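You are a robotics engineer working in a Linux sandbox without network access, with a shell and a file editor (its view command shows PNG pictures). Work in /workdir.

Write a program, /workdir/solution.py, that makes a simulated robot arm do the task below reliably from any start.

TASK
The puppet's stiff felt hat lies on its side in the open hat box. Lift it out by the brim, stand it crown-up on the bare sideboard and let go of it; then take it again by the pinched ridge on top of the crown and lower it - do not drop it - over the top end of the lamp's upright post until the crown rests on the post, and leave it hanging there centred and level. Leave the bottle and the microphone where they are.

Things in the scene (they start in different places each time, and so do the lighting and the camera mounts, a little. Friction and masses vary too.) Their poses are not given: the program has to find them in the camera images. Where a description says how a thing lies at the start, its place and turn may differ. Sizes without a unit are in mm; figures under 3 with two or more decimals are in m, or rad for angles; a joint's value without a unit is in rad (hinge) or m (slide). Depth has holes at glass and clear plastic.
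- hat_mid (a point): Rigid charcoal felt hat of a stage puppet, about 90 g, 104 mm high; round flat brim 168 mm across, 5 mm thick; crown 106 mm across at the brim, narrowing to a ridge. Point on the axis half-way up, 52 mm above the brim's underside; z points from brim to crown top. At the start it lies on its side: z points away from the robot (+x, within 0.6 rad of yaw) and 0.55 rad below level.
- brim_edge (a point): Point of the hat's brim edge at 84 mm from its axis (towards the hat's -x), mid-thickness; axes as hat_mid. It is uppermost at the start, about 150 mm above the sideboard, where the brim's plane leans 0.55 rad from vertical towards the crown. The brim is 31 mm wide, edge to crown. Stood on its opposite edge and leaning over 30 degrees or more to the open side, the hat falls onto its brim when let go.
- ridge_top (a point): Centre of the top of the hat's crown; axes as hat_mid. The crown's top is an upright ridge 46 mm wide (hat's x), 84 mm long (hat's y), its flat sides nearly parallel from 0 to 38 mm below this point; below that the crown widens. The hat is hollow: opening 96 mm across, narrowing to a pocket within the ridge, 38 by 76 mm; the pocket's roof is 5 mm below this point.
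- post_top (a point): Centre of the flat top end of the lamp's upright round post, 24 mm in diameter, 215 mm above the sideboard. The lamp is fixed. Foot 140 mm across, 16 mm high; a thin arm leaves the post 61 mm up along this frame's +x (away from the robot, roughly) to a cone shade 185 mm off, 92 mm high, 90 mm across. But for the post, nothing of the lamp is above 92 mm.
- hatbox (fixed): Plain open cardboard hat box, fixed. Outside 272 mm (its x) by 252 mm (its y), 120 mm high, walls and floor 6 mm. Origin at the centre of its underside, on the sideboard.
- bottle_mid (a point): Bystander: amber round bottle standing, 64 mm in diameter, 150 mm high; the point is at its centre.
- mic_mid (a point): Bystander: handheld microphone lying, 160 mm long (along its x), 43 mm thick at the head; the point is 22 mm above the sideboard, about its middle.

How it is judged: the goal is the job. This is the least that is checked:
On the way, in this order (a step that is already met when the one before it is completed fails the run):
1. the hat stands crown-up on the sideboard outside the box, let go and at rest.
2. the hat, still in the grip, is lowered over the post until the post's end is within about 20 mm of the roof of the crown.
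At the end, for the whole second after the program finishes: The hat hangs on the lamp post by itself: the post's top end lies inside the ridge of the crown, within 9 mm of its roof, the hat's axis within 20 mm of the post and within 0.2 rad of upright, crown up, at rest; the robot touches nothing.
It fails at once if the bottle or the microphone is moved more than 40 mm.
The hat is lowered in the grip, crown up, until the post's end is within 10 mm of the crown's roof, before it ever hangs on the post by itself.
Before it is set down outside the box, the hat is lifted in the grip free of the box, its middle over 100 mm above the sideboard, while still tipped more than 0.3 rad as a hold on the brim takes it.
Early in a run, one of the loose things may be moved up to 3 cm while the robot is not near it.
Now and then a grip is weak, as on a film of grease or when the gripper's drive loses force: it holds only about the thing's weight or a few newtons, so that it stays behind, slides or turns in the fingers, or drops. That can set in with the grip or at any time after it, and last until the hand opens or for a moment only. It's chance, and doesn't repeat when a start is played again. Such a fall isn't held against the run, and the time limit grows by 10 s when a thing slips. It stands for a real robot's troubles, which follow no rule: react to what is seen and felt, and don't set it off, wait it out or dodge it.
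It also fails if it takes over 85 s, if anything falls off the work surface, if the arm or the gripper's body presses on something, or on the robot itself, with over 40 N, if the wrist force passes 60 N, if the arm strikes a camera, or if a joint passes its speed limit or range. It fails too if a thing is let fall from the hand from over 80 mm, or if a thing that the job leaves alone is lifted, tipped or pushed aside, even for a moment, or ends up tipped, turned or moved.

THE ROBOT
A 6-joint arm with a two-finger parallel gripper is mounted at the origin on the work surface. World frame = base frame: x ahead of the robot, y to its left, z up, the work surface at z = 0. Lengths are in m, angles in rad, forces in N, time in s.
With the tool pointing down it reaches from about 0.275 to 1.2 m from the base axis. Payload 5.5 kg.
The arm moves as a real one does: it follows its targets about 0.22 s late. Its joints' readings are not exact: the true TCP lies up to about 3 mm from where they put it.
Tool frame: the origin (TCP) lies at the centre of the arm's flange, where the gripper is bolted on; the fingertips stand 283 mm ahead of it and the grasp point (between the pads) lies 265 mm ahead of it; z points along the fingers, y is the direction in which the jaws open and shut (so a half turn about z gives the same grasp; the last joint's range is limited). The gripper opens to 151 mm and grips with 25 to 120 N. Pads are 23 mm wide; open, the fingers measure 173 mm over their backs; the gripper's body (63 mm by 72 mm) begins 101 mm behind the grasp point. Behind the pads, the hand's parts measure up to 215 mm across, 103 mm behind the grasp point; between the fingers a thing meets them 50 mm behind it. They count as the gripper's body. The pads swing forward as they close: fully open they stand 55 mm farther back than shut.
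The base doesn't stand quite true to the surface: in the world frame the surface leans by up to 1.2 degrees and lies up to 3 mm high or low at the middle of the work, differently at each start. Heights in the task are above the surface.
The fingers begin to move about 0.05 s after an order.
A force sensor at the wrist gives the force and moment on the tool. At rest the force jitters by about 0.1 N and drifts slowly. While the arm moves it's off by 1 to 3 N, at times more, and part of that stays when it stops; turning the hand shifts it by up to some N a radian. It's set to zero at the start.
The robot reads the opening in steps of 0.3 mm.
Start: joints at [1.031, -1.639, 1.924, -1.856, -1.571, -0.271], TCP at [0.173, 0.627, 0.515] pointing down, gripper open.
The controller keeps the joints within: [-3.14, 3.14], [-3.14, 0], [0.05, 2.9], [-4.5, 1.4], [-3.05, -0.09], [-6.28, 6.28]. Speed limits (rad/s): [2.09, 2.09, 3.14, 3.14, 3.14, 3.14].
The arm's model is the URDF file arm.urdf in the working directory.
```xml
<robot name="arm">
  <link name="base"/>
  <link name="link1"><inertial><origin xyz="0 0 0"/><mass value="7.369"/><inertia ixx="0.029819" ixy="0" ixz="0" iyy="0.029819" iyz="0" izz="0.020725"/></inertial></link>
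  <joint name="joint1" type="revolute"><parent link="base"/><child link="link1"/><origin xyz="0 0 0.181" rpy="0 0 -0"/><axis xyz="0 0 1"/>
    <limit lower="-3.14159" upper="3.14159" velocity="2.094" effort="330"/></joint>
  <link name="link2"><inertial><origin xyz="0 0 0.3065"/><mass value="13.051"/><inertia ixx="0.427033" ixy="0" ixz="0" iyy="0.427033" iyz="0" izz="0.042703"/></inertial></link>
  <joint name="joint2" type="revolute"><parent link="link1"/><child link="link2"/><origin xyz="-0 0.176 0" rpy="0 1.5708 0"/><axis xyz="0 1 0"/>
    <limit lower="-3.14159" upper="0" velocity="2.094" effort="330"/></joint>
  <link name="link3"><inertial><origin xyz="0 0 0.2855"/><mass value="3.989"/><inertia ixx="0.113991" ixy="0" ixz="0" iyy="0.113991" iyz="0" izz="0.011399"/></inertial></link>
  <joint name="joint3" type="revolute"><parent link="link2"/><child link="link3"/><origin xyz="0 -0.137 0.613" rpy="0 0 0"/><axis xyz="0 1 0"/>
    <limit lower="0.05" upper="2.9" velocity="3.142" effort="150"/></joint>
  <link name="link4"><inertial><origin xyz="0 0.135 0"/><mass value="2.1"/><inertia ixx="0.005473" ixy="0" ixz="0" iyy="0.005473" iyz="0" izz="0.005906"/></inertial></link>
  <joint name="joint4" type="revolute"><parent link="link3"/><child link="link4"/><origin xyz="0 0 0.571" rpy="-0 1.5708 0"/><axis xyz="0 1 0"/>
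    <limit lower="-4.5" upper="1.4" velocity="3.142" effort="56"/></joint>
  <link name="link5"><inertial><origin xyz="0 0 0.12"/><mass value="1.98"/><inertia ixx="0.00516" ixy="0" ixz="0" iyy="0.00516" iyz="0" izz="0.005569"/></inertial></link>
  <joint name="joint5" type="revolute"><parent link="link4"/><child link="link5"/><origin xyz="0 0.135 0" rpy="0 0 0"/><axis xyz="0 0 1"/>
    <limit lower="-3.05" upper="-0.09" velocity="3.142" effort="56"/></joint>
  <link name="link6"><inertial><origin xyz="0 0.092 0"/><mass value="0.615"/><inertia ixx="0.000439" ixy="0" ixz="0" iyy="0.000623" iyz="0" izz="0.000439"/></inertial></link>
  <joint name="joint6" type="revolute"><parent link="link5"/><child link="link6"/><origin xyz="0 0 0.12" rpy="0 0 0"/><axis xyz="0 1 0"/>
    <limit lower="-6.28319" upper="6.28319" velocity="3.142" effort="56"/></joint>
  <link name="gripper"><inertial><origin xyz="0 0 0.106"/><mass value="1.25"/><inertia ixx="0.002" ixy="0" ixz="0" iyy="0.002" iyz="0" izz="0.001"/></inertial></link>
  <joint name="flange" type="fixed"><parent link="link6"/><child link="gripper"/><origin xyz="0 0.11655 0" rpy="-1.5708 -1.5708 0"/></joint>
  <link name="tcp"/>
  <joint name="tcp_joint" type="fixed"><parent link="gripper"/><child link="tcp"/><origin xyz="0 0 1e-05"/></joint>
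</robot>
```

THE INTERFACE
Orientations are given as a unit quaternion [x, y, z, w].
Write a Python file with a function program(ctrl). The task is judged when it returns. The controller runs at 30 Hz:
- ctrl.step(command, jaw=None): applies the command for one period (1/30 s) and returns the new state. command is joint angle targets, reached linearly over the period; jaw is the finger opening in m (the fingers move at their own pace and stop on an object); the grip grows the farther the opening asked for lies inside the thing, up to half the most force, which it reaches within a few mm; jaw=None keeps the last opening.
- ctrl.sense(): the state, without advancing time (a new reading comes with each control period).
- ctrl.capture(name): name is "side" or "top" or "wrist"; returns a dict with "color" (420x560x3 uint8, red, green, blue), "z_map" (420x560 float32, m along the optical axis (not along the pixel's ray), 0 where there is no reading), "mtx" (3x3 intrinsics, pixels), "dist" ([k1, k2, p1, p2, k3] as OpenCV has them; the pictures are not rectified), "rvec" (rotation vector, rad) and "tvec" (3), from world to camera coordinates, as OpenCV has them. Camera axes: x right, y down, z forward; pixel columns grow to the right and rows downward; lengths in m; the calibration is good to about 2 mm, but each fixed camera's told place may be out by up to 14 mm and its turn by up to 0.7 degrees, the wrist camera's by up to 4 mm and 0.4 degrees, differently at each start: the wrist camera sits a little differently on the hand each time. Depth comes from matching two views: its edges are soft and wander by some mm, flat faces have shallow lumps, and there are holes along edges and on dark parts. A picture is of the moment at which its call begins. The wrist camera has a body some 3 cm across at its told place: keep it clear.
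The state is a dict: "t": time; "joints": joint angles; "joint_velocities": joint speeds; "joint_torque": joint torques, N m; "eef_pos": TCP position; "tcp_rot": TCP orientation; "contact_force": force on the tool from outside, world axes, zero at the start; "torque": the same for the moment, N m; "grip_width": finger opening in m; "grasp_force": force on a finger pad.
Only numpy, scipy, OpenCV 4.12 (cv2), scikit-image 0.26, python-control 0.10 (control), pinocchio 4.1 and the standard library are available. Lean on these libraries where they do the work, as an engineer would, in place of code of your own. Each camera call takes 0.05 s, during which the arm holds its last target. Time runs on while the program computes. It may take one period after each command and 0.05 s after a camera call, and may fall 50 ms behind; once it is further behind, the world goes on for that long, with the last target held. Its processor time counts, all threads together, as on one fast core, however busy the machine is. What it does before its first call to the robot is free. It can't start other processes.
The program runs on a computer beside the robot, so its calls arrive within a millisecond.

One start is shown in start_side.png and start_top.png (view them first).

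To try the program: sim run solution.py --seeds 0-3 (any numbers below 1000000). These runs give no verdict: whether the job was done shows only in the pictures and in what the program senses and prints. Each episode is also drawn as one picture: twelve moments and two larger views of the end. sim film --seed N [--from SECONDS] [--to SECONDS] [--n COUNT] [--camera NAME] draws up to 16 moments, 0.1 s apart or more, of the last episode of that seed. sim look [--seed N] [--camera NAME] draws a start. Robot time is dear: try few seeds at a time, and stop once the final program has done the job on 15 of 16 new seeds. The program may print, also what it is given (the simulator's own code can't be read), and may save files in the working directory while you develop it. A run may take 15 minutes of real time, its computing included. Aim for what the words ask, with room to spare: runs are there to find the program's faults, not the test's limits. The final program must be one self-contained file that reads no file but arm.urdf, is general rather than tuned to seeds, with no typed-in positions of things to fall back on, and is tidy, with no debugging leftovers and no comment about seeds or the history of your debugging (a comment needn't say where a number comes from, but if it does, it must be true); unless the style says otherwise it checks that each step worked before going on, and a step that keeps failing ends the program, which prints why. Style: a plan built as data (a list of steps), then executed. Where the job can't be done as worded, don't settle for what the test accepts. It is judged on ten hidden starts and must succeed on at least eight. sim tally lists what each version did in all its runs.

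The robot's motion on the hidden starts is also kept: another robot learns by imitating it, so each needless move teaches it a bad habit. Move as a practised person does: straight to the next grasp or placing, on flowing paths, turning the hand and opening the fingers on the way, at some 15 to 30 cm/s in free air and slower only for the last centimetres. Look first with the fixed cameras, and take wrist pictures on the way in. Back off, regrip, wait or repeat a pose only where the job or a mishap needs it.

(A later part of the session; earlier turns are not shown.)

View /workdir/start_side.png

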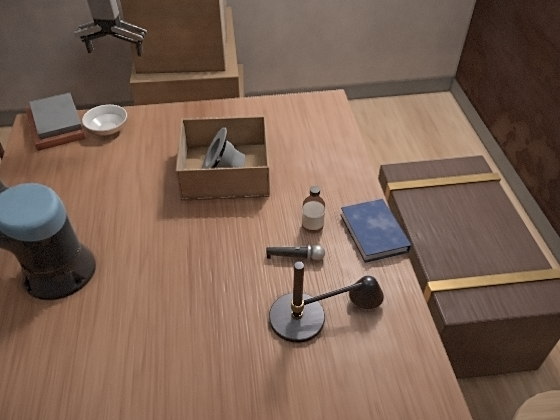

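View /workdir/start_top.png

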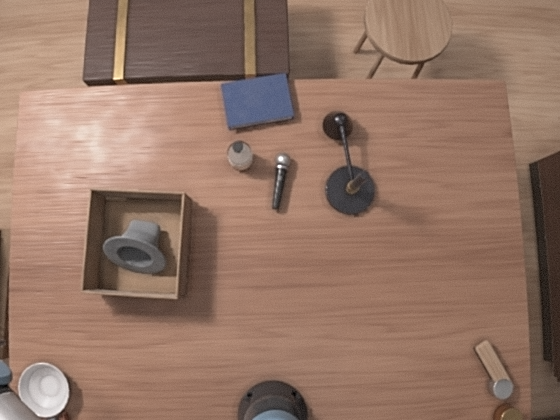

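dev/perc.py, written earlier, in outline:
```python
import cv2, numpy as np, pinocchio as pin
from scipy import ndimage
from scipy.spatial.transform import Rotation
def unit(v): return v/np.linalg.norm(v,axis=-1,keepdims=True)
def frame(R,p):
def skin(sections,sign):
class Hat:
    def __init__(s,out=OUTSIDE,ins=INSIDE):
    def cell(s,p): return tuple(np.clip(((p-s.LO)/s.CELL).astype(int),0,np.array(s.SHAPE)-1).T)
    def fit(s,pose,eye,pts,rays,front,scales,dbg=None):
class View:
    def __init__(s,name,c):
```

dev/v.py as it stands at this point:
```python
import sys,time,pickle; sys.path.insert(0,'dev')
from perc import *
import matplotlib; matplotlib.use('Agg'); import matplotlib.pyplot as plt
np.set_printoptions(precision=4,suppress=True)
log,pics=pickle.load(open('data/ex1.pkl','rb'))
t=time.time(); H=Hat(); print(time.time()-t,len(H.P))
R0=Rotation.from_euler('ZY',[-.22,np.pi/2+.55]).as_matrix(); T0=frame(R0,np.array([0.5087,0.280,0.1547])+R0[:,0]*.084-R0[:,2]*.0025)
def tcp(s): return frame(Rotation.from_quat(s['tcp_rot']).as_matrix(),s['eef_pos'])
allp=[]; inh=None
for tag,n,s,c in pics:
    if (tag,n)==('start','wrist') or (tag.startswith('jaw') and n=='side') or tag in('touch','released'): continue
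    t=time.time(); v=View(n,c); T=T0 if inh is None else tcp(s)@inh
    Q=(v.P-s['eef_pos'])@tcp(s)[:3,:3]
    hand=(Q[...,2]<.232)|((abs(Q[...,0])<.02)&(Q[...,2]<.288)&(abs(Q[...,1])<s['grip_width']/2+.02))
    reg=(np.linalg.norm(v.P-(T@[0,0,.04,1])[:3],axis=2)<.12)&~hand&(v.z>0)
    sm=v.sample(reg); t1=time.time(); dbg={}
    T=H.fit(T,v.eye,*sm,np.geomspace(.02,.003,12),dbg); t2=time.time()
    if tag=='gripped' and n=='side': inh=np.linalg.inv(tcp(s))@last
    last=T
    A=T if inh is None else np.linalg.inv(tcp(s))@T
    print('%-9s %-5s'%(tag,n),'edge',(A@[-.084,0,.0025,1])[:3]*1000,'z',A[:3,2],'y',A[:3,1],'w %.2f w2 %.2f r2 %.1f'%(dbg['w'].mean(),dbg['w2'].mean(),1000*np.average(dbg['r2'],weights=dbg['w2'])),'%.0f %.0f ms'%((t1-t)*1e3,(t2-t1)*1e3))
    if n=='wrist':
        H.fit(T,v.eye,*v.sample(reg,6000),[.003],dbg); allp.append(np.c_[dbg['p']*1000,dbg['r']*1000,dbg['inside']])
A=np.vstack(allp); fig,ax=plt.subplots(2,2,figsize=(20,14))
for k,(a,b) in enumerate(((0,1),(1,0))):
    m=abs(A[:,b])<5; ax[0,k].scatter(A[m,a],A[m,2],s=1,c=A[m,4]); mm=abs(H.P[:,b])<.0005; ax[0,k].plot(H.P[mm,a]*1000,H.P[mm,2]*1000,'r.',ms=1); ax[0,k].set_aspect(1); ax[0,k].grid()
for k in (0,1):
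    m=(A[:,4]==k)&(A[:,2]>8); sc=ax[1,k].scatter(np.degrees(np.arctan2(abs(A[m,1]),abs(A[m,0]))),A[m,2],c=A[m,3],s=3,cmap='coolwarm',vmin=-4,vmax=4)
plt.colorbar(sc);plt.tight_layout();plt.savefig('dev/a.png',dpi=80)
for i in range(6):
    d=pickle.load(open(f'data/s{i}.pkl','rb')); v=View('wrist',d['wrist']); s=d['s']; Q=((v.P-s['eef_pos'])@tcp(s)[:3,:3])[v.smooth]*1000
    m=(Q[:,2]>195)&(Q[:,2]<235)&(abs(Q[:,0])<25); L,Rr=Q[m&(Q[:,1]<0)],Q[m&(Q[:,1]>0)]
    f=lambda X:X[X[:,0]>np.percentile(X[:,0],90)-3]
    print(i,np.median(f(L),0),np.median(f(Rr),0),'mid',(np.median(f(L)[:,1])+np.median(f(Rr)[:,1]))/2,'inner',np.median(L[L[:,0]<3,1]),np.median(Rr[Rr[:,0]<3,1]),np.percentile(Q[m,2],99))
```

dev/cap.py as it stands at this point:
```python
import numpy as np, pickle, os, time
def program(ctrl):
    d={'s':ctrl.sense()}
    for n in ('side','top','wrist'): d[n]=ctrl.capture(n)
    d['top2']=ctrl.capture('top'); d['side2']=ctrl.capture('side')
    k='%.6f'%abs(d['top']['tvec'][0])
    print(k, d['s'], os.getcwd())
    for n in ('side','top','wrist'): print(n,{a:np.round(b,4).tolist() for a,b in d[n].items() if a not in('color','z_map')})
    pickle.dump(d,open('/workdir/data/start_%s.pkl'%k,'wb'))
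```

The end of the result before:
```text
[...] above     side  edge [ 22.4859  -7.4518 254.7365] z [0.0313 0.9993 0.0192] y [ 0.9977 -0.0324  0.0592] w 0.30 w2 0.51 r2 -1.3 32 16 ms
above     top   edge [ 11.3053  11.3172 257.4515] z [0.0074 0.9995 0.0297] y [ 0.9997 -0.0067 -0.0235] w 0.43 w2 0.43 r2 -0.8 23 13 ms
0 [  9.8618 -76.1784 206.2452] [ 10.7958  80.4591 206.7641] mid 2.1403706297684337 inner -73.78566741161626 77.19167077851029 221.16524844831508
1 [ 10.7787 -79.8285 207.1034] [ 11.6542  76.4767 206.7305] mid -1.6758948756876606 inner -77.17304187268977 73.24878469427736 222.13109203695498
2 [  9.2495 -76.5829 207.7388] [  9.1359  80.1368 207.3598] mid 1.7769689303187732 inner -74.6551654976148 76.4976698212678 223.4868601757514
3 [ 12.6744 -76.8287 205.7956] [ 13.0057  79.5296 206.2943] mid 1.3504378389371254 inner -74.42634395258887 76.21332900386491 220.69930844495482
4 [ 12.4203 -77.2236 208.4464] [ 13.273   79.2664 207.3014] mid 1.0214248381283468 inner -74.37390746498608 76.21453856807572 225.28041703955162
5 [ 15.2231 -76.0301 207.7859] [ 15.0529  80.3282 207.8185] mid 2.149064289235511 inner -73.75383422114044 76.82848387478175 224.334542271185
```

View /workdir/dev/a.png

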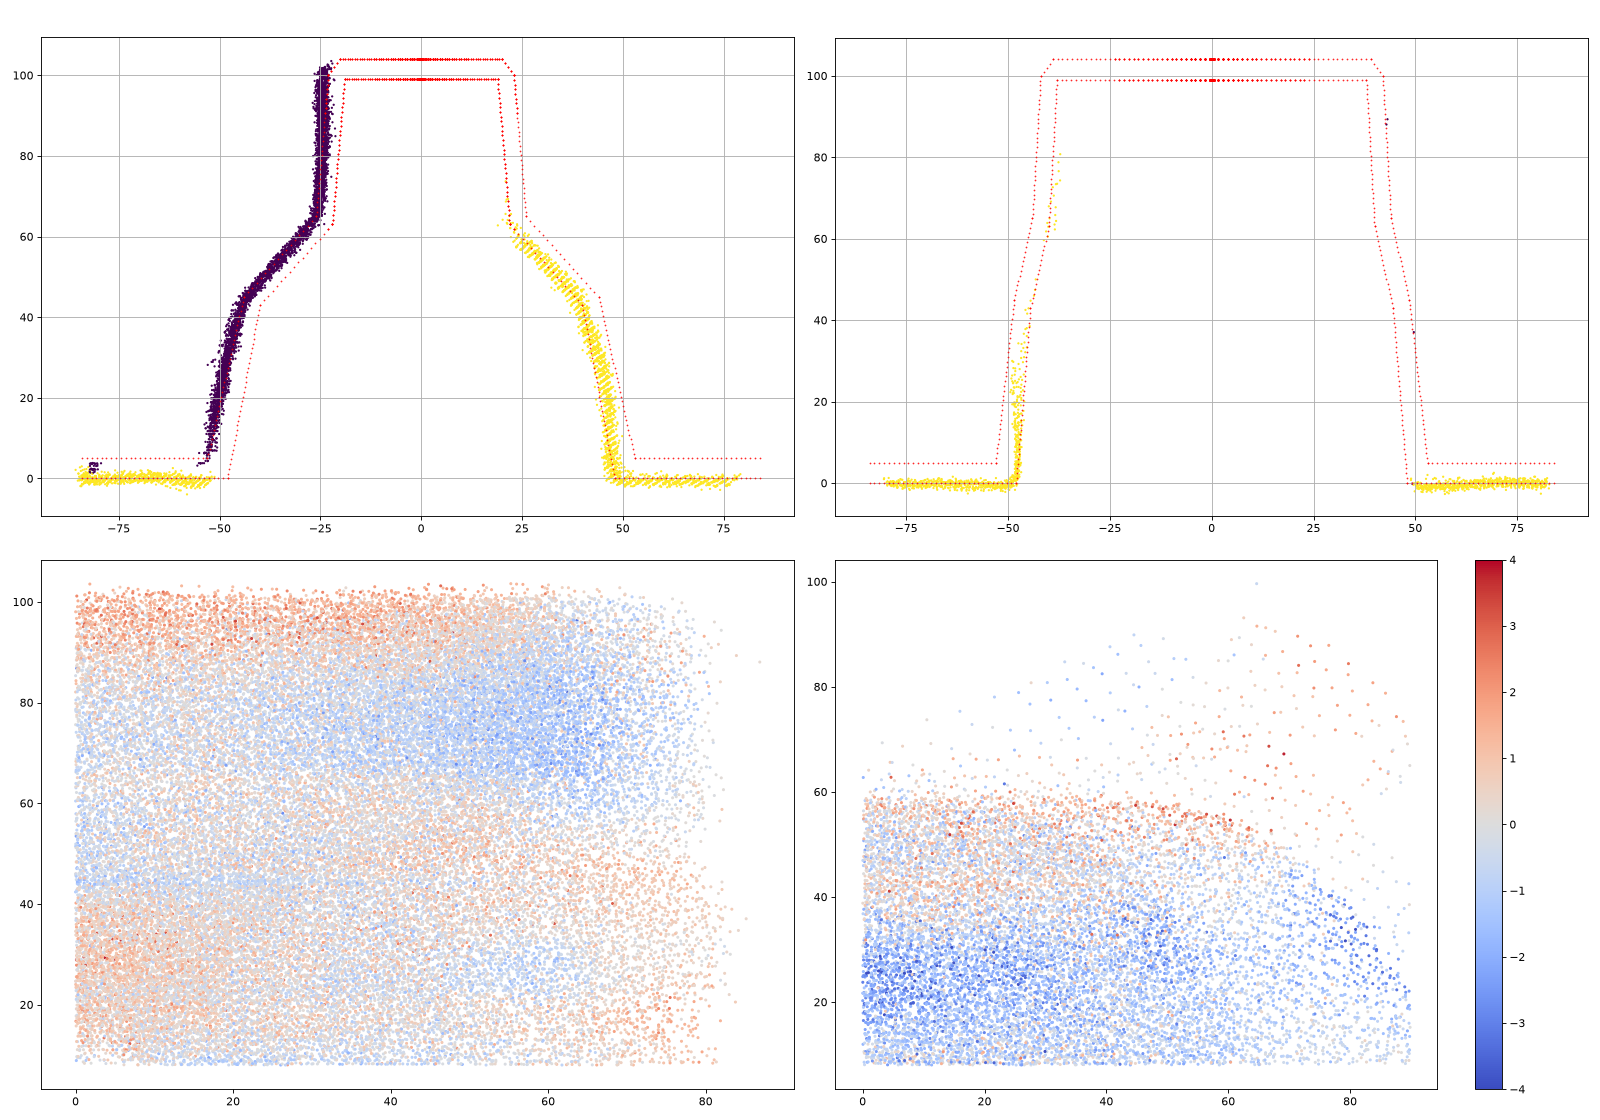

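```bash
cd /workdir; cat > dev/v.py <<'E'
import sys,time,pickle; sys.path.insert(0,'dev')
from perc import *
from scipy.optimize import least_squares
np.set_printoptions(precision=4,suppress=True)
log,pics=pickle.load(open('data/ex1.pkl','rb'))
def tcp(s): return frame(Rotation.from_quat(s['tcp_rot']).as_matrix(),s['eef_pos'])
OUT=[(5,84,84,2),(5,53,53,2),(28,50,51,2),(45,43.5,48,2.2),(65,24,43,3.3),(101,23,42,3.6),(104,20,39,3.6),(104,.5,.5,4)]
INS=[(0,84,84,2),(0,48,48,2),(28,45,47,2),(43,39,44,2.2),(62,20,39,3.3),(99,19,38,3.6),(99,.5,.5,4)]
R0=Rotation.from_euler('ZY',[-.22,np.pi/2+.55]).as_matrix(); T0=frame(R0,np.array([0.5087,0.280,0.1547])+R0[:,0]*.084-R0[:,2]*.0025)
V=[(tag,s,View(n,c)) for tag,n,s,c in pics if n=='wrist' and tag not in('start','touch','released')]
for it in range(3):
    H=Hat(OUT,INS); allp=[]; inh=None
    for tag,s,v in V:
        T=T0 if inh is None else tcp(s)@inh
        Q=(v.P-s['eef_pos'])@tcp(s)[:3,:3]
        hand=(Q[...,2]<.232)|((abs(Q[...,0])<.02)&(Q[...,2]<.288)&(abs(Q[...,1])<s['grip_width']/2+.02))
        reg=(np.linalg.norm(v.P-(T@[0,0,.04,1])[:3],axis=2)<.12)&~hand&(v.z>0); dbg={}
        T=H.fit(T,v.eye,*v.sample(reg),np.geomspace(.02,.003,14))
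        if tag=='gripped': inh=np.linalg.inv(tcp(s))@T
        A=T if inh is None else np.linalg.inv(tcp(s))@T
        H.fit(T,v.eye,*v.sample(reg,3000),[.003],dbg); allp.append(np.c_[dbg['p']*1000,dbg['inside']][dbg['w'][:len(dbg['p'])]>.1])
        if it!=1 and not tag.startswith('jaw'): print('%-9s'%tag,'edge',(A@[-.084,0,.0025,1])[:3]*1000,'z',A[:3,2],'w %.2f'%dbg['w'].mean())
    A=np.vstack(allp)
    for k,S in enumerate((OUT,INS)):
        p=A[(A[:,3]==k)&(A[:,2]>8)&(A[:,2]<(98 if k==0 else 75))&(np.hypot(A[:,0],A[:,1])<58)][::3]; th=np.arctan2(p[:,1],p[:,0]); r=np.hypot(p[:,0],p[:,1])
        def mk(x): return S[:2]+[tuple(x[0:4]),tuple(x[4:8]),(x[8],S[4][1],x[9],x[10]),S[5][:3]+(x[10],)]+S[6:]
        x0=np.r_[S[2],S[3],S[4][0],S[4][2:]]
        def res(x):
            s=np.array(mk(x)[1:6]); rr=np.array([(abs(np.cos(th)/a)**n+abs(np.sin(th)/b)**n)**(-1/n) for z,a,b,n in s])
            j=np.clip(np.searchsorted(s[:,0],p[:,2])-1,0,3); i=np.arange(len(p)); sl=(rr[j+1,i]-rr[j,i])/(s[j+1,0]-s[j,0])
            return np.r_[(r-rr[j,i]-sl*(p[:,2]-s[j,0]))/np.hypot(1,sl),(x-x0)*2]
        S[:]=mk(least_squares(res,x0,loss='soft_l1').x)
    print(np.round(OUT,1).tolist(),np.round(INS,1).tolist(),sep='\n')
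E
OMP_NUM_THREADS=1 python3 dev/v.py
cat > dev/cap.py <<'E'
import numpy as np, pickle
def program(ctrl):
    d={'s':ctrl.sense()}
    for n in ('side','top','wrist'): d[n]=ctrl.capture(n)
    k='%.6f'%abs(d['top']['tvec'][0]); print('KEY',k)
    pickle.dump(d,open('/workdir/data/start_%s.pkl'%k,'wb'))
E
sim run dev/cap.py --seeds 6-21 | awk '/^seed [0-9]+:/{s=$2; sub(":","",s)} /KEY/{system("mv data/start_"$2".pkl data/s"s".pkl")}'; ls data
```

```text
mv36      edge [506.0258 273.8571 154.4801] z [ 0.8378 -0.181  -0.515 ] w 0.63
mv48      edge [506.0836 273.6976 154.1514] z [ 0.8384 -0.1838 -0.5131] w 0.66
A         edge [506.3172 274.8232 154.2344] z [ 0.8382 -0.1883 -0.5118] w 0.65
mv22      edge [507.6429 277.9814 154.0684] z [ 0.8362 -0.1862 -0.5159] w 0.66
mv36      edge [508.5485 278.9735 153.1644] z [ 0.8351 -0.1962 -0.5139] w 0.65
B         edge [508.2188 280.1468 153.8201] z [ 0.8354 -0.1795 -0.5195] w 0.63
C         edge [509.2595 279.9582 153.523 ] z [ 0.8355 -0.1635 -0.5246] w 0.64
D         edge [510.6129 279.0466 152.4149] z [ 0.8285 -0.1923 -0.5259] w 0.64
gripped   edge [ -1.3376   5.5436 263.9579] z [-0.0237  0.9997  0.0058] w 0.63
lifted    edge [ -1.0132   7.217  264.1143] z [-0.0234  0.9997  0.0041] w 0.59
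mv37      edge [ -0.6994   3.1728 263.1077] z [0.0141 0.9999 0.0085] w 0.66
mv60      edge [ -0.1679   3.0666 263.3318] z [0.0111 0.9999 0.0077] w 0.66
mv18      edge [  0.5907   2.7049 263.1935] z [0.0087 0.9999 0.0079] w 0.66
above     edge [ -0.6239   2.7519 263.0933] z [0.0145 0.9998 0.0104] w 0.66
[[5.0, 84.0, 84.0, 2.0], [5.0, 53.0, 53.0, 2.0], [25.7, 50.2, 51.2, 2.0], [44.4, 43.3, 48.3, 2.3], [65.7, 24.0, 42.8, 3.4], [101.0, 23.0, 42.0, 3.4], [104.0, 20.0, 39.0, 3.6], [104.0, 0.5, 0.5, 4.0]]
[[0.0, 84.0, 84.0, 2.0], [0.0, 48.0, 48.0, 2.0], [26.3, 45.8, 47.9, 2.0], [45.3, 39.1, 45.0, 2.2], [63.1, 20.0, 39.0, 3.0], [99.0, 19.0, 38.0, 3.0], [99.0, 0.5, 0.5, 4.0]]
[[5.0, 84.0, 84.0, 2.0], [5.0, 53.0, 53.0, 2.0], [25.8, 49.9, 51.6, 2.0], [44.4, 43.3, 48.5, 2.3], [66.0, 24.0, 42.8, 3.3], [101.0, 23.0, 42.0, 3.3], [104.0, 20.0, 39.0, 3.6], [104.0, 0.5, 0.5, 4.0]]
[[0.0, 84.0, 84.0, 2.0], [0.0, 48.0, 48.0, 2.0], [24.9, 46.7, 48.4, 2.0], [45.3, 39.6, 45.4, 2.2], [63.8, 20.0, 38.9, 3.0], [99.0, 19.0, 38.0, 3.0], [99.0, 0.5, 0.5, 4.0]]
mv36      edge [505.5018 270.7094 155.1225] z [ 0.8374 -0.1834 -0.515 ] w 0.66
mv48      edge [507.0937 276.1415 155.0229] z [ 0.8378 -0.1845 -0.5139] w 0.67
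A         edge [507.2906 276.8552 154.9804] z [ 0.8366 -0.1886 -0.5143] w 0.68
mv22      edge [508.0666 278.411  154.4999] z [ 0.8352 -0.186  -0.5175] w 0.68
mv36      edge [508.7046 278.5772 153.4532] z [ 0.8332 -0.1959 -0.5172] w 0.65
B         edge [508.3672 279.3777 154.2237] z [ 0.832  -0.1809 -0.5245] w 0.65
C         edge [509.4315 279.0872 154.0248] z [ 0.8314 -0.1646 -0.5308] w 0.65
D         edge [510.4593 278.9808 153.099 ] z [ 0.8263 -0.1898 -0.5303] w 0.65
gripped   edge [ -1.6673   4.8925 262.8905] z [-0.001   0.9999  0.0169] w 0.66
lifted    edge [ -1.6182   7.0853 263.6001] z [-0.0255  0.9996  0.0109] w 0.60
mv37      edge [ -1.1207   2.9567 262.5036] z [0.0084 0.9999 0.0146] w 0.67
mv60      edge [ -0.976    2.9931 262.7689] z [0.0073 0.9999 0.0142] w 0.67
mv18      edge [  0.1594   2.6468 262.5942] z [0.0049 0.9999 0.0149] w 0.67
above     edge [ -1.5525   2.6678 262.3369] z [0.0106 0.9998 0.0193] w 0.67
[[5.0, 84.0, 84.0, 2.0], [5.0, 53.0, 53.0, 2.0], [26.0, 49.7, 51.7, 2.0], [44.6, 43.1, 48.7, 2.3], [66.0, 24.0, 42.9, 3.3], [101.0, 23.0, 42.0, 3.3], [104.0, 20.0, 39.0, 3.6], [104.0, 0.5, 0.5, 4.0]]
[[0.0, 84.0, 84.0, 2.0], [0.0, 48.0, 48.0, 2.0], [23.5, 47.3, 48.6, 2.0], [45.3, 39.8, 45.6, 2.3], [64.4, 20.0, 38.8, 3.2], [99.0, 19.0, 38.0, 3.2], [99.0, 0.5, 0.5, 4.0]]
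ex1.pkl
s0.pkl
s1.pkl
s10.pkl
s11.pkl
s12.pkl
s13.pkl
s14.pkl
s15.pkl
s16.pkl
s17.pkl
s18.pkl
s19.pkl
s2.pkl
s20.pkl
s21.pkl
s3.pkl
s4.pkl
s5.pkl
s6.pkl
s7.pkl
s8.pkl
s9.pkl
```

```bash
cd /workdir; cat > solution.py <<'E'
"""Take the hat out of its box by the brim, stand it on the sideboard, hang it on the lamp's post.

The fixed cameras give the layout. From it a plan is built as a list of steps, which is then
executed. Wrist pictures taken on the way bend each move on to its goal, and both set-downs end
on felt contact. A step that goes wrong raises Mishap; the hat is then found again and a new plan
is made from however it lies. Poses are 4x4 matrices; the hand's frame is the tool frame moved to
the grasp point, the hat's has its origin at the centre of the brim's underside.
"""
from collections import Counter
from dataclasses import dataclass
from typing import Callable

import cv2
import numpy as np
import pinocchio as pin
from scipy import ndimage
from scipy.interpolate import BSpline
from scipy.optimize import least_squares
from scipy.spatial import Delaunay, cKDTree
from scipy.spatial.transform import Rotation

DT = 1 / 30
UP = np.array([0.0, 0.0, 1.0])

# The robot.
GRASP_POINT = 0.265             # ahead of the flange
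FINGERTIP = 0.018               # ahead of the grasp point, fingers shut
FINGER_LINK = 0.080             # radius on which the pads swing
PAD_HALF_WIDTH = 0.0115

# The things.
BRIM_RADIUS, BRIM_THICKNESS = 0.084, 0.005
HAT_HEIGHT, ROOF_HEIGHT, RIDGE_HALF_WIDTH = 0.104, 0.099, 0.023
POST_HEIGHT, POST_RADIUS = 0.215, 0.012
BOX_HALF, BOX_HEIGHT = np.array([0.133, 0.123]), 0.120      # to the middle of the walls
# The felt's two faces as superelliptic sections in mm: height, half-widths x and y, exponent.
HAT_OUTSIDE = [(5, 84, 84, 2), (5, 53, 53, 2), (26, 50, 51.5, 2), (44.5, 43.3, 48.5, 2.3),
               (66, 24, 43, 3.3), (101, 23, 42, 3.3), (104, 20, 39, 3.3), (104, 0.5, 0.5, 2)]
HAT_INSIDE = [(0, 84, 84, 2), (0, 48, 48, 2), (25, 46.5, 48, 2), (45, 39.5, 45, 2.3),
              (64, 20, 39, 3.2), (99, 19, 38, 3.2), (99, 0.5, 0.5, 2)]

# The motion.
CRUISE, FLANGE_CRUISE, TURN_RATE = 0.27, 0.30, 1.1          # m/s, m/s, rad/s
RAMP_TIME = 0.45                # from rest to cruise
MARGIN = 0.03                   # kept from everything on the way
BRIM_SLOPE = 0.60               # of the brim as its far edge meets the sideboard
PEEL_SLOPE = 0.96               # of the fingers as the brim's near edge slides off them
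BUMP_FORCE = 25.0
ATTEMPTS = 4                    # at any one step


class Mishap(Exception):
    """A step did not do what it should."""


def unit(v):
    return v / np.linalg.norm(v, axis=-1, keepdims=True)


def frame(rotation, position):
    pose = np.eye(4)
    pose[:3, :3], pose[:3, 3] = rotation, position
    return pose


def axes(y, z):
    return np.column_stack([np.cross(y, z), y, z])


def turn(vector):
    return Rotation.from_rotvec(vector).as_matrix()


def angle_between(a, b):
    """The angle of the turn from one pose to another."""
    return np.arccos(np.clip((np.sum(a[:3, :3] * b[:3, :3]) - 1) / 2, -1, 1))


def tilt(pose):
    return np.arccos(np.clip(pose[2, 2], -1, 1))


def place(pose, points):
    """Points given in the pose's frame (or in each of several), in the world."""
    return points @ np.swapaxes(pose[..., :3, :3], -1, -2) + pose[..., None, :3, 3]


def local(pose, points):
    return (points - pose[:3, 3]) @ pose[:3, :3]


def apart(a, b):
    """Horizontal distance."""
    return np.linalg.norm(a[..., :2] - b[..., :2], axis=-1)


def ring(radius, height, count):
    angle = np.linspace(0, 2 * np.pi, count, endpoint=False)
    return np.column_stack([radius * np.cos(angle), radius * np.sin(angle), np.full(count, height)])


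def smoothstep(u, start, end):
    u = np.clip((u - start) / (end - start), 0, 1)
    return u * u * (3 - 2 * u)


def fingertip(jaw):
    """How far the fingertips stand ahead of the grasp point at this opening."""
    return FINGERTIP - FINGER_LINK + np.sqrt(FINGER_LINK ** 2 - np.square(jaw) / 4)


class Arm:
    """Kinematics, and the arm and hand as spheres."""

    # Joint, first and last centre in its frame, count, radius: base and upper arm, forearm, wrist.
    LINKS = [(0, (0, 0, 0.03), (0, 0, 0.2), 3, 0.1), (2, (0, 0, 0), (0, 0, 0), 1, 0.1),
             (2, (0, 0, 0.1), (0, 0, 0.613), 9, 0.07), (3, (0, 0, 0), (0, 0, 0.571), 10, 0.055),
             (4, (0, 0, 0), (0, 0.135, -0.03), 3, 0.06), (5, (0, 0, 0.04), (0, 0, 0.12), 2, 0.055),
             (6, (0, -0.03, 0), (0, 0.09, 0), 3, 0.055)]
    UPPER, FOREARM, WRIST = slice(0, 13), slice(13, 23), slice(23, None)
    # Along each finger: distance outside the pad, distance behind the tip, radius.
    FINGER = np.array([(0.004, 0.008, 0.008), (0.005, 0.025, 0.012), (0.008, 0.05, 0.018),
                       (0.013, 0.08, 0.027)])

    def __init__(self):
        self.model = pin.buildModelFromUrdf("arm.urdf")
        tcp = self.model.frames[self.model.getFrameId("tcp")]
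        ahead = tcp.placement * pin.SE3(np.eye(3), GRASP_POINT * UP)
        self.hand = self.model.addFrame(pin.Frame("hand", tcp.parentJoint, ahead, pin.OP_FRAME))
        self.data = self.model.createData()
        self.lower = np.array([-3.14, -3.14, 0.05, -4.5, -3.05, -6.28]) + 0.12
        self.upper = np.array([3.14, 0.0, 2.9, 1.4, -0.09, 6.28]) - 0.12
        self.joint_of = np.concatenate([[j] * n for j, _, _, n, _ in self.LINKS])
        self.centres = np.vstack([np.linspace(a, b, n) for _, a, b, n, _ in self.LINKS])
        self.radii = np.concatenate([[r] * n for _, _, _, n, r in self.LINKS])
        self.body = np.outer([-0.125, -0.17, -0.215, -0.26], UP)
        self.hand_radii = np.r_[np.tile(self.FINGER[:, 2], 2), [0.048] * 4, 0.03]
        self.camera = np.zeros(3)       # in the hand's frame, set from the first wrist picture

    def fk(self, q):
        pin.framesForwardKinematics(self.model, self.data, q)
        return self.data.oMf[self.hand].homogeneous

    def ik(self, pose, q):
        """The joints nearest q that put the hand at the pose, or None."""
        goal = pin.SE3(pose)
        for _ in range(25):
            pin.framesForwardKinematics(self.model, self.data, q)
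            error = pin.log6(self.data.oMf[self.hand].actInv(goal)).vector
            if np.abs(error).max() < 1e-5:
                return q
            jacobian = pin.computeFrameJacobian(self.model, self.data, q, self.hand)
            change = np.linalg.solve(jacobian, error)
            q = q + change / max(1.0, np.abs(change).max() / 0.4)
        return None

    def reachable(self, q):
        return q is not None and np.all(q > self.lower) and np.all(q < self.upper)

    def link_spheres(self, q):
        pin.forwardKinematics(self.model, self.data, q)
        joints = np.array([joint.homogeneous for joint in self.data.oMi])[self.joint_of]
        return place(joints, self.centres[:, None])[:, 0]

    def hand_spheres(self, poses, jaws):
        jaws = np.broadcast_to(jaws, len(poses))[:, None]
        y, z = jaws / 2 + self.FINGER[:, 0], fingertip(jaws) - self.FINGER[:, 1]
        rigid = np.broadcast_to(np.vstack([self.body, self.camera]), (len(poses), 5, 3))
        return place(poses, np.hstack([np.dstack([0 * y, y, z]), np.dstack([0 * y, -y, z]), rigid]))

    def self_gap(self, links, carried, radii):
        """Least gap between the arm and its own wrist, hand and load."""
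        def gap(part, centres, sizes):
            distance = np.linalg.norm(links[part, None] - centres, axis=2)
            return (distance - self.radii[part, None] - sizes).min()
        return min(gap(self.UPPER, links[self.WRIST], self.radii[self.WRIST]),
                   gap(self.UPPER, carried, radii), gap(self.FOREARM, carried, radii))


class View:
    """One picture as world points, with the pixels that could be grey felt."""

    directions = {}     # of each camera's pixels, undistorted

    def __init__(self, ctrl, name, shift):
        self.state = ctrl.sense()
        shot = ctrl.capture(name)
        self.name, self.depth = name, shot["z_map"]
        self.mtx, self.dist = np.array(shot["mtx"]), np.array(shot["dist"])
        self.rotation = cv2.Rodrigues(np.array(shot["rvec"]))[0]
        self.eye = shift - self.rotation.T @ np.array(shot["tvec"])
        if name not in self.directions:
            rows, columns = np.indices(self.depth.shape, np.float32)
            pixels = np.dstack([columns, rows]).reshape(-1, 1, 2)
            flat = cv2.undistortPoints(pixels, self.mtx, self.dist).reshape(*rows.shape, 2)
            self.directions[name] = np.dstack([flat, np.ones_like(rows)])
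        self.points = cv2.transform(self.directions[name] * self.depth[..., None],
                                    np.column_stack([self.rotation.T, self.eye]))
        self.valid = self.depth > 0
        depth = np.where(self.valid, self.depth, np.float32(9))
        self.smooth = self.valid & (self.grow(depth, 3) - self.shrink(depth, 3) < 0.025 * depth)
        self.nearest = self.shrink(depth, 7)
        red, _, blue = cv2.split(cv2.blur(shot["color"], (3, 3)).astype(np.float32))
        warmth = (red - blue) / (red + blue + 10)
        self.grey = (warmth > -0.07) & (warmth < 0.11)

    @staticmethod
    def grow(image, size):
        return cv2.dilate(image, np.ones((size, size), np.uint8))

    @staticmethod
    def shrink(image, size):
        return cv2.erode(image, np.ones((size, size), np.uint8))

    def inside(self, pose, low, high):
        """The pixels that lie in a box given in the pose's frame."""
        points = cv2.transform(self.points, np.linalg.inv(pose)[:3])
        return self.valid & (cv2.inRange(points, tuple(low), tuple(high)) > 0)

    def around(self, centre, reach):
        reach = np.broadcast_to(reach, 3)
        return self.inside(frame(np.eye(3), centre), -reach, reach)

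    def hide_hand(self, hand):
        jaw = self.state["grip_width"]
        tip = fingertip(jaw)
        mask = (self.inside(hand, (-0.06, -0.13, -0.3), (0.06, 0.13, tip - 0.045))
                | self.inside(hand, (-0.02, -jaw / 2 - 0.02, -0.1), (0.02, jaw / 2 + 0.02, tip + 0.004)))
        self.valid &= ~mask
        self.smooth &= ~mask

    def project(self, points):
        """Rows, columns and depths of world points, and which of them are in the picture."""
        seen = (points - self.eye) @ self.rotation.T
        pixels = cv2.projectPoints(seen, np.zeros(3), np.zeros(3), self.mtx, self.dist)[0][:, 0]
        last = np.array(self.depth.shape[::-1]) - 1
        framed = np.all((pixels > 0) & (pixels < last) & (np.abs(seen[:, :2]) < seen[:, 2:]), axis=1)
        columns, rows = np.rint(np.clip(pixels, 0, last)).astype(int).T
        return rows, columns, seen[:, 2], framed

    def felt(self, region, count):
        """Grey points in the region, and the rays of their outline with the nearest depth by each."""
        grey = self.grey.astype(np.uint8)
        core = self.shrink(grey, 3) > 0
        outline = self.grey & ~core & (self.grow((region & core).astype(np.uint8), 9) > 0)
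        body, edge = np.flatnonzero(core & region & self.smooth), np.flatnonzero(outline)
        body, edge = body[::len(body) // count + 1], edge[::3 * len(edge) // count + 1]
        rays = self.directions[self.name].reshape(-1, 3)[edge] @ self.rotation
        nearest = self.nearest.ravel()[edge] * np.linalg.norm(rays, axis=1)
        return self.points.reshape(-1, 3)[body], unit(rays), nearest


class HatModel:
    """The hat's surface, fitted to depth and to the brim's outline."""

    CORNER, CELL, GRID = np.array([-0.14, -0.14, -0.06]), 0.002, (140, 140, 112)
    PROBES = 500
    ENOUGH = 0.003      # m^2 of picture that a pose must explain to be believed

    def __init__(self):
        faces = [self.loft(HAT_OUTSIDE, 1), self.loft(HAT_INSIDE, -1)]
        self.points, self.normals, areas = (np.concatenate(part) for part in zip(*faces))
        closest, first = [], 0
        for points, _, _ in faces:
            owner = np.full(self.GRID, -1, np.int32)
            owner[self.cell(points)] = first + np.arange(len(points))
            first += len(points)
            source = ndimage.distance_transform_edt(owner < 0, return_distances=False, return_indices=True)
            closest.append(owner[tuple(source)])
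        self.closest = np.array(closest)
        self.probe_area = areas.sum() / self.PROBES
        self.probes = np.random.default_rng(0).choice(len(areas), self.PROBES, p=areas / areas.sum())
        self.outward = ring(1, 0, 120)
        self.rim = ring(BRIM_RADIUS - BRIM_THICKNESS / 2, BRIM_THICKNESS / 2, 120)
        self.hull = np.vstack([ring(0.082, 0.003, 24), ring(0.055, 0.003, 12), ring(0.046, 0.045, 8),
                               ring(1, 0.102, 8) * (0.026, 0.044, 1)])

    @staticmethod
    def loft(sections, sign):
        circle, rings, parts = ring(1, 0, 300), [], []
        for z, a, b, n in sections:
            radius = (np.abs(circle[:, :2] / (a, b)) ** n).sum(axis=1) ** (-1 / n)
            rings.append((circle * radius[:, None] + z * UP) / 1000)
        for low, high in zip(rings, rings[1:]):
            count = int(np.abs(high - low).max() / 0.0012) + 2
            for points in np.linspace(low, high, count):
                along = (np.roll(points, -1, axis=0) - np.roll(points, 1, axis=0)) / 2
                patch = sign * np.cross(along, high - low) / count
                parts.append((points, unit(patch), np.linalg.norm(patch, axis=1)))
        return [np.concatenate(part) for part in zip(*parts)]

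    def cell(self, points):
        index = np.clip(((points - self.CORNER) / self.CELL).astype(int), 0, np.array(self.GRID) - 1)
        return tuple(np.moveaxis(index, -1, 0))

    def distance(self, pose, points):
        points = local(pose, points)
        return np.linalg.norm(points - self.points[self.closest[(slice(None), *self.cell(points))]],
                              axis=-1).min(axis=0)

    def lowest(self, pose):
        rim = place(pose, self.rim)
        return rim[rim[:, 2].argmin()] - UP * BRIM_THICKNESS / 2

    def surface_terms(self, points, eye):
        """Residuals, gradients and distances of depth points, each against the face turned to the eye."""
        index = self.closest[(slice(None), *self.cell(points))]
        offset, normal = points - self.points[index], self.normals[index]
        distance = np.linalg.norm(offset, axis=2) + 0.01 * (np.sum(normal * (eye - points), axis=2) < 0)
        best = distance.argmin(axis=0), np.arange(len(points))
        normal = normal[best]
        return np.sum(offset[best] * normal, axis=1), np.hstack([normal, np.cross(points, normal)]), distance[best]

    def outline_terms(self, rays, nearest, eye):
        """The same for outline rays, which should graze the brim's edge unless something hides it."""
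        to_rim = self.rim - eye
        along = np.einsum("ik,jk->ij", rays, to_rim)
        miss = np.sum(to_rim ** 2, axis=1) - along ** 2
        best = np.arange(len(rays)), miss.argmin(axis=1)
        outward = self.outward[best[1]]
        normal = unit(np.cross(rays, np.cross(UP, outward)))
        normal *= np.sign(np.sum(normal * outward, axis=1, keepdims=True))
        residual = -np.sum(normal * to_rim[best[1]], axis=1) - BRIM_THICKNESS / 2
        distance = np.sqrt(np.abs(miss[best])) - BRIM_THICKNESS / 2 + (nearest < along[best] - 0.025)
        return residual, np.hstack([normal, np.cross(self.rim[best[1]], normal)]), distance

    def fit(self, pose, view, felt, scales):
        """Robust Gauss-Newton steps, one for each outlier scale."""
        points, rays, nearest = felt
        for scale in scales:
            eye = local(pose, view.eye)
            terms = [self.surface_terms(local(pose, points), eye)]
            if scale < 0.012:
                terms.append(self.outline_terms(rays @ pose[:3, :3], nearest, eye))
            residual, gradient, distance = (np.concatenate(part) for part in zip(*terms))
            weighted = gradient.T / (1 + (distance / scale) ** 2) ** 2
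            damping = np.diag([0.3] * 3 + [0.001] * 3)
            pose = pose @ pin.exp6(np.linalg.solve(weighted @ gradient + damping, weighted @ residual)).homogeneous
        return pose

    def evidence(self, pose, view):
        """The area of the picture that the pose explains, less the area where we see through it."""
        points = place(pose, self.points[self.probes])
        facing = np.sum(self.normals[self.probes] @ pose[:3, :3].T * unit(view.eye - points), axis=1)
        rows, columns, depth, framed = view.project(points)
        pixel, slack = (rows, columns), 0.003 + 0.005 * depth
        explained = view.valid[pixel] & view.grey[pixel] & (np.abs(view.depth[pixel] - depth) < slack)
        through = view.valid[pixel] & (view.nearest[pixel] > depth + slack)
        return self.probe_area * np.sum(framed * np.maximum(facing, 0) * (explained - 3.0 * through))

    def centred(self, rotation, view, points):
        """The pose with this turn whose visible side is centred on the points."""
        centre = points.mean(axis=0)
        facing = np.maximum(self.normals[self.probes] @ rotation.T @ unit(view.eye - centre), 0)
        return frame(rotation, centre - rotation @ np.average(self.points[self.probes], axis=0, weights=facing))

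    def track(self, view, guess):
        """The pose near the guess, or None if the picture shows no hat there."""
        felt = view.felt(view.inside(guess, (-0.125, -0.125, -0.05), (0.125, 0.125, 0.15)), 450)
        if len(felt[0]) < 60:
            return None
        pose = self.fit(guess, view, felt, np.geomspace(0.03, 0.003, 14))
        return pose if self.evidence(pose, view) > self.ENOUGH else None

    def search(self, view, centre):
        """The evidence for the best pose of a hat lying any way up about the centre, and that pose."""
        region = view.around(centre, 0.13)
        points, rays, nearest = felt = view.felt(region, 450)
        if len(points) < 60:
            return 0.0, None
        lying = [(yaw, np.pi / 2 + 0.55, 0) for yaw in np.arange(0, 6.2, np.pi / 4)]
        leaning = [(yaw, 1.0, 0) for yaw in np.arange(0, 6.2, np.pi / 2)]
        upright = [(yaw, pitch, 0) for yaw in (0, np.pi / 2) for pitch in (0, np.pi)]
        sparse, scales = (points[::4], rays[:0], nearest[:0]), np.geomspace(0.04, 0.012, 7)
        poses = [self.fit(self.centred(rotation, view, points), view, sparse, scales)
                 for rotation in Rotation.from_euler("ZYZ", lying + leaning + upright).as_matrix()]
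        poses.sort(key=lambda pose: np.minimum(self.distance(pose, points), 0.015).mean())
        spins = [frame(turn(UP * spin), np.zeros(3)) for spin in (0, np.pi / 3, -np.pi / 3)]
        poses = [self.fit(pose, view, felt, np.geomspace(0.02, 0.004, 10))
                 for pose in [poses[0] @ spin for spin in spins] + poses[1:3]]
        return max(((self.evidence(pose, view), pose) for pose in poses), key=lambda pair: pair[0])


class Scene:
    """The sideboard, box, post and other obstacles as the fixed cameras show them."""

    def __init__(self, top, side, on_robot):
        self.shift, slopes, clouds = {}, [], []
        for view, stride in ((top, 1), (side, 2)):
            plane, flat = self.fit_sideboard(view)
            if view is top:
                corners = cv2.convexHull(flat[:, :2].astype(np.float32))[:, 0]
                self.outline, self.middle = Delaunay(corners), corners.mean(axis=0)
            # The sideboard's middle is level with the base, which shows the camera's height error.
            self.shift[view.name] = -UP * (plane[:2] @ self.middle + plane[2])
            points = view.points[::stride, ::stride][view.valid[::stride, ::stride]]
            heights = points[:, 2] - points[:, :2] @ plane[:2] - plane[2]
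            raised = np.column_stack([points[:, :2], heights])[(heights > 0.013) & (heights < 0.25)]
            raised = raised[self.on_sideboard(raised)]
            clouds.append(raised[~on_robot(raised)])
            slopes.append(plane[:2])
        self.slope = np.mean(slopes, axis=0)
        self.offset = -self.slope @ self.middle
        self.normal = unit(np.r_[-self.slope, 1])
        self.box = self.find_box(clouds[0])
        self.post = self.raise_to_world(self.find_post(np.vstack(clouds)))
        self.map_obstacles(clouds[0])

    @staticmethod
    def fit_sideboard(view):
        level = (view.valid & (np.abs(view.points[..., 2]) < 0.05))[::4, ::4]
        labels, _ = ndimage.label(ndimage.binary_opening(level))
        if not labels.any():
            raise Mishap(f"the {view.name} camera does not show the sideboard")
        flat = view.points[::4, ::4][labels == np.bincount(labels[labels > 0]).argmax()].astype(float)
        inliers = flat[::4]
        for tolerance in (0.02, 0.01, 0.006, 0.006):
            terms = np.column_stack([inliers[:, :2], np.ones(len(inliers))])
            plane = np.linalg.lstsq(terms, inliers[:, 2], rcond=None)[0]
            inliers = inliers[np.abs(terms @ plane - inliers[:, 2]) < tolerance]
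        return plane, flat

    @staticmethod
    def find_box(points):
        """Vote for the turn and place that put the most rim-high points on the four walls."""
        rim = points[np.abs(points[:, 2] - BOX_HEIGHT + 0.01) < 0.02, :2]
        if len(rim) < 100:
            raise Mishap("the hat box is not to be seen")
        cell, edges = 0.004, np.arange(-1.5, 1.5, 0.004)
        best = (0, None)
        for yaw in np.arange(0, np.pi, 0.035):
            rotation, votes, centre = turn(UP * yaw), 0, np.zeros(3)
            for axis, half in enumerate(BOX_HALF):
                count = np.bincount(((rim @ rotation[:2, axis] - edges[0]) / cell).astype(int), minlength=len(edges))
                count, span = np.convolve(count, (1, 2, 1), "same"), round(2 * half / cell)
                both = np.sqrt(count[:-span] * count[span:])
                votes += both.max()
                centre[axis] = edges[both.argmax()] + (span + 1) * cell / 2
            best = max(best, (votes, frame(rotation, rotation @ centre)), key=lambda pair: pair[0])
        return best[1]

    @staticmethod
    def find_post(points):
        """Nothing else on the sideboard is nearly as tall as the post."""
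        tall = points[points[:, 2] > POST_HEIGHT - 0.04]
        if len(tall) < 8:
            raise Mishap("the lamp's post is not to be seen")
        groups = cKDTree(tall[:, :2]).query_ball_point(tall[:, :2], 0.04)
        return np.r_[np.median(tall[max(groups, key=len), :2], axis=0), POST_HEIGHT]

    def map_obstacles(self, points):
        walls = ring(1, 0, 120)
        walls = place(self.box, walls / np.abs(walls[:, :2] / BOX_HALF).max(axis=1, keepdims=True))
        points = points[~self.in_box(points, 0.02) & (apart(points, self.post) > 0.025)]
        lamp = apart(points, self.post) < 0.085
        post = np.r_[self.post[:2], POST_HEIGHT] + ring(POST_RADIUS, 0, 6)
        self.fixed = self.columns(np.vstack([walls + UP * BOX_HEIGHT, post, points[lamp]]))
        self.others = self.columns(points[~lamp])

    def columns(self, tops):
        """A search tree of the space under the points."""
        tops = tops[np.argsort(-tops[:, 2])]
        cells = np.floor(tops[:, :2] / 0.01).astype(int) @ (1, 1000)
        tops = tops[np.unique(cells, return_index=True)[1]]
        points = (tops[:, None] - np.outer(np.arange(0, 0.25, 0.02), UP)).reshape(-1, 3)
        return cKDTree(self.raise_to_world(points[points[:, 2] > 0]))

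    def level(self, points):
        """The sideboard's z under the points."""
        return points[..., :2] @ self.slope + self.offset

    def height(self, points):
        return points[..., 2] - self.level(points)

    def raise_to_world(self, points):
        return points + self.level(points)[..., None] * UP

    def on_sideboard(self, points):
        return self.outline.find_simplex(points[..., :2]) >= 0

    def in_box(self, points, slack=0.0):
        return np.all(np.abs(local(self.box, points)[..., :2]) < BOX_HALF + slack, axis=-1)

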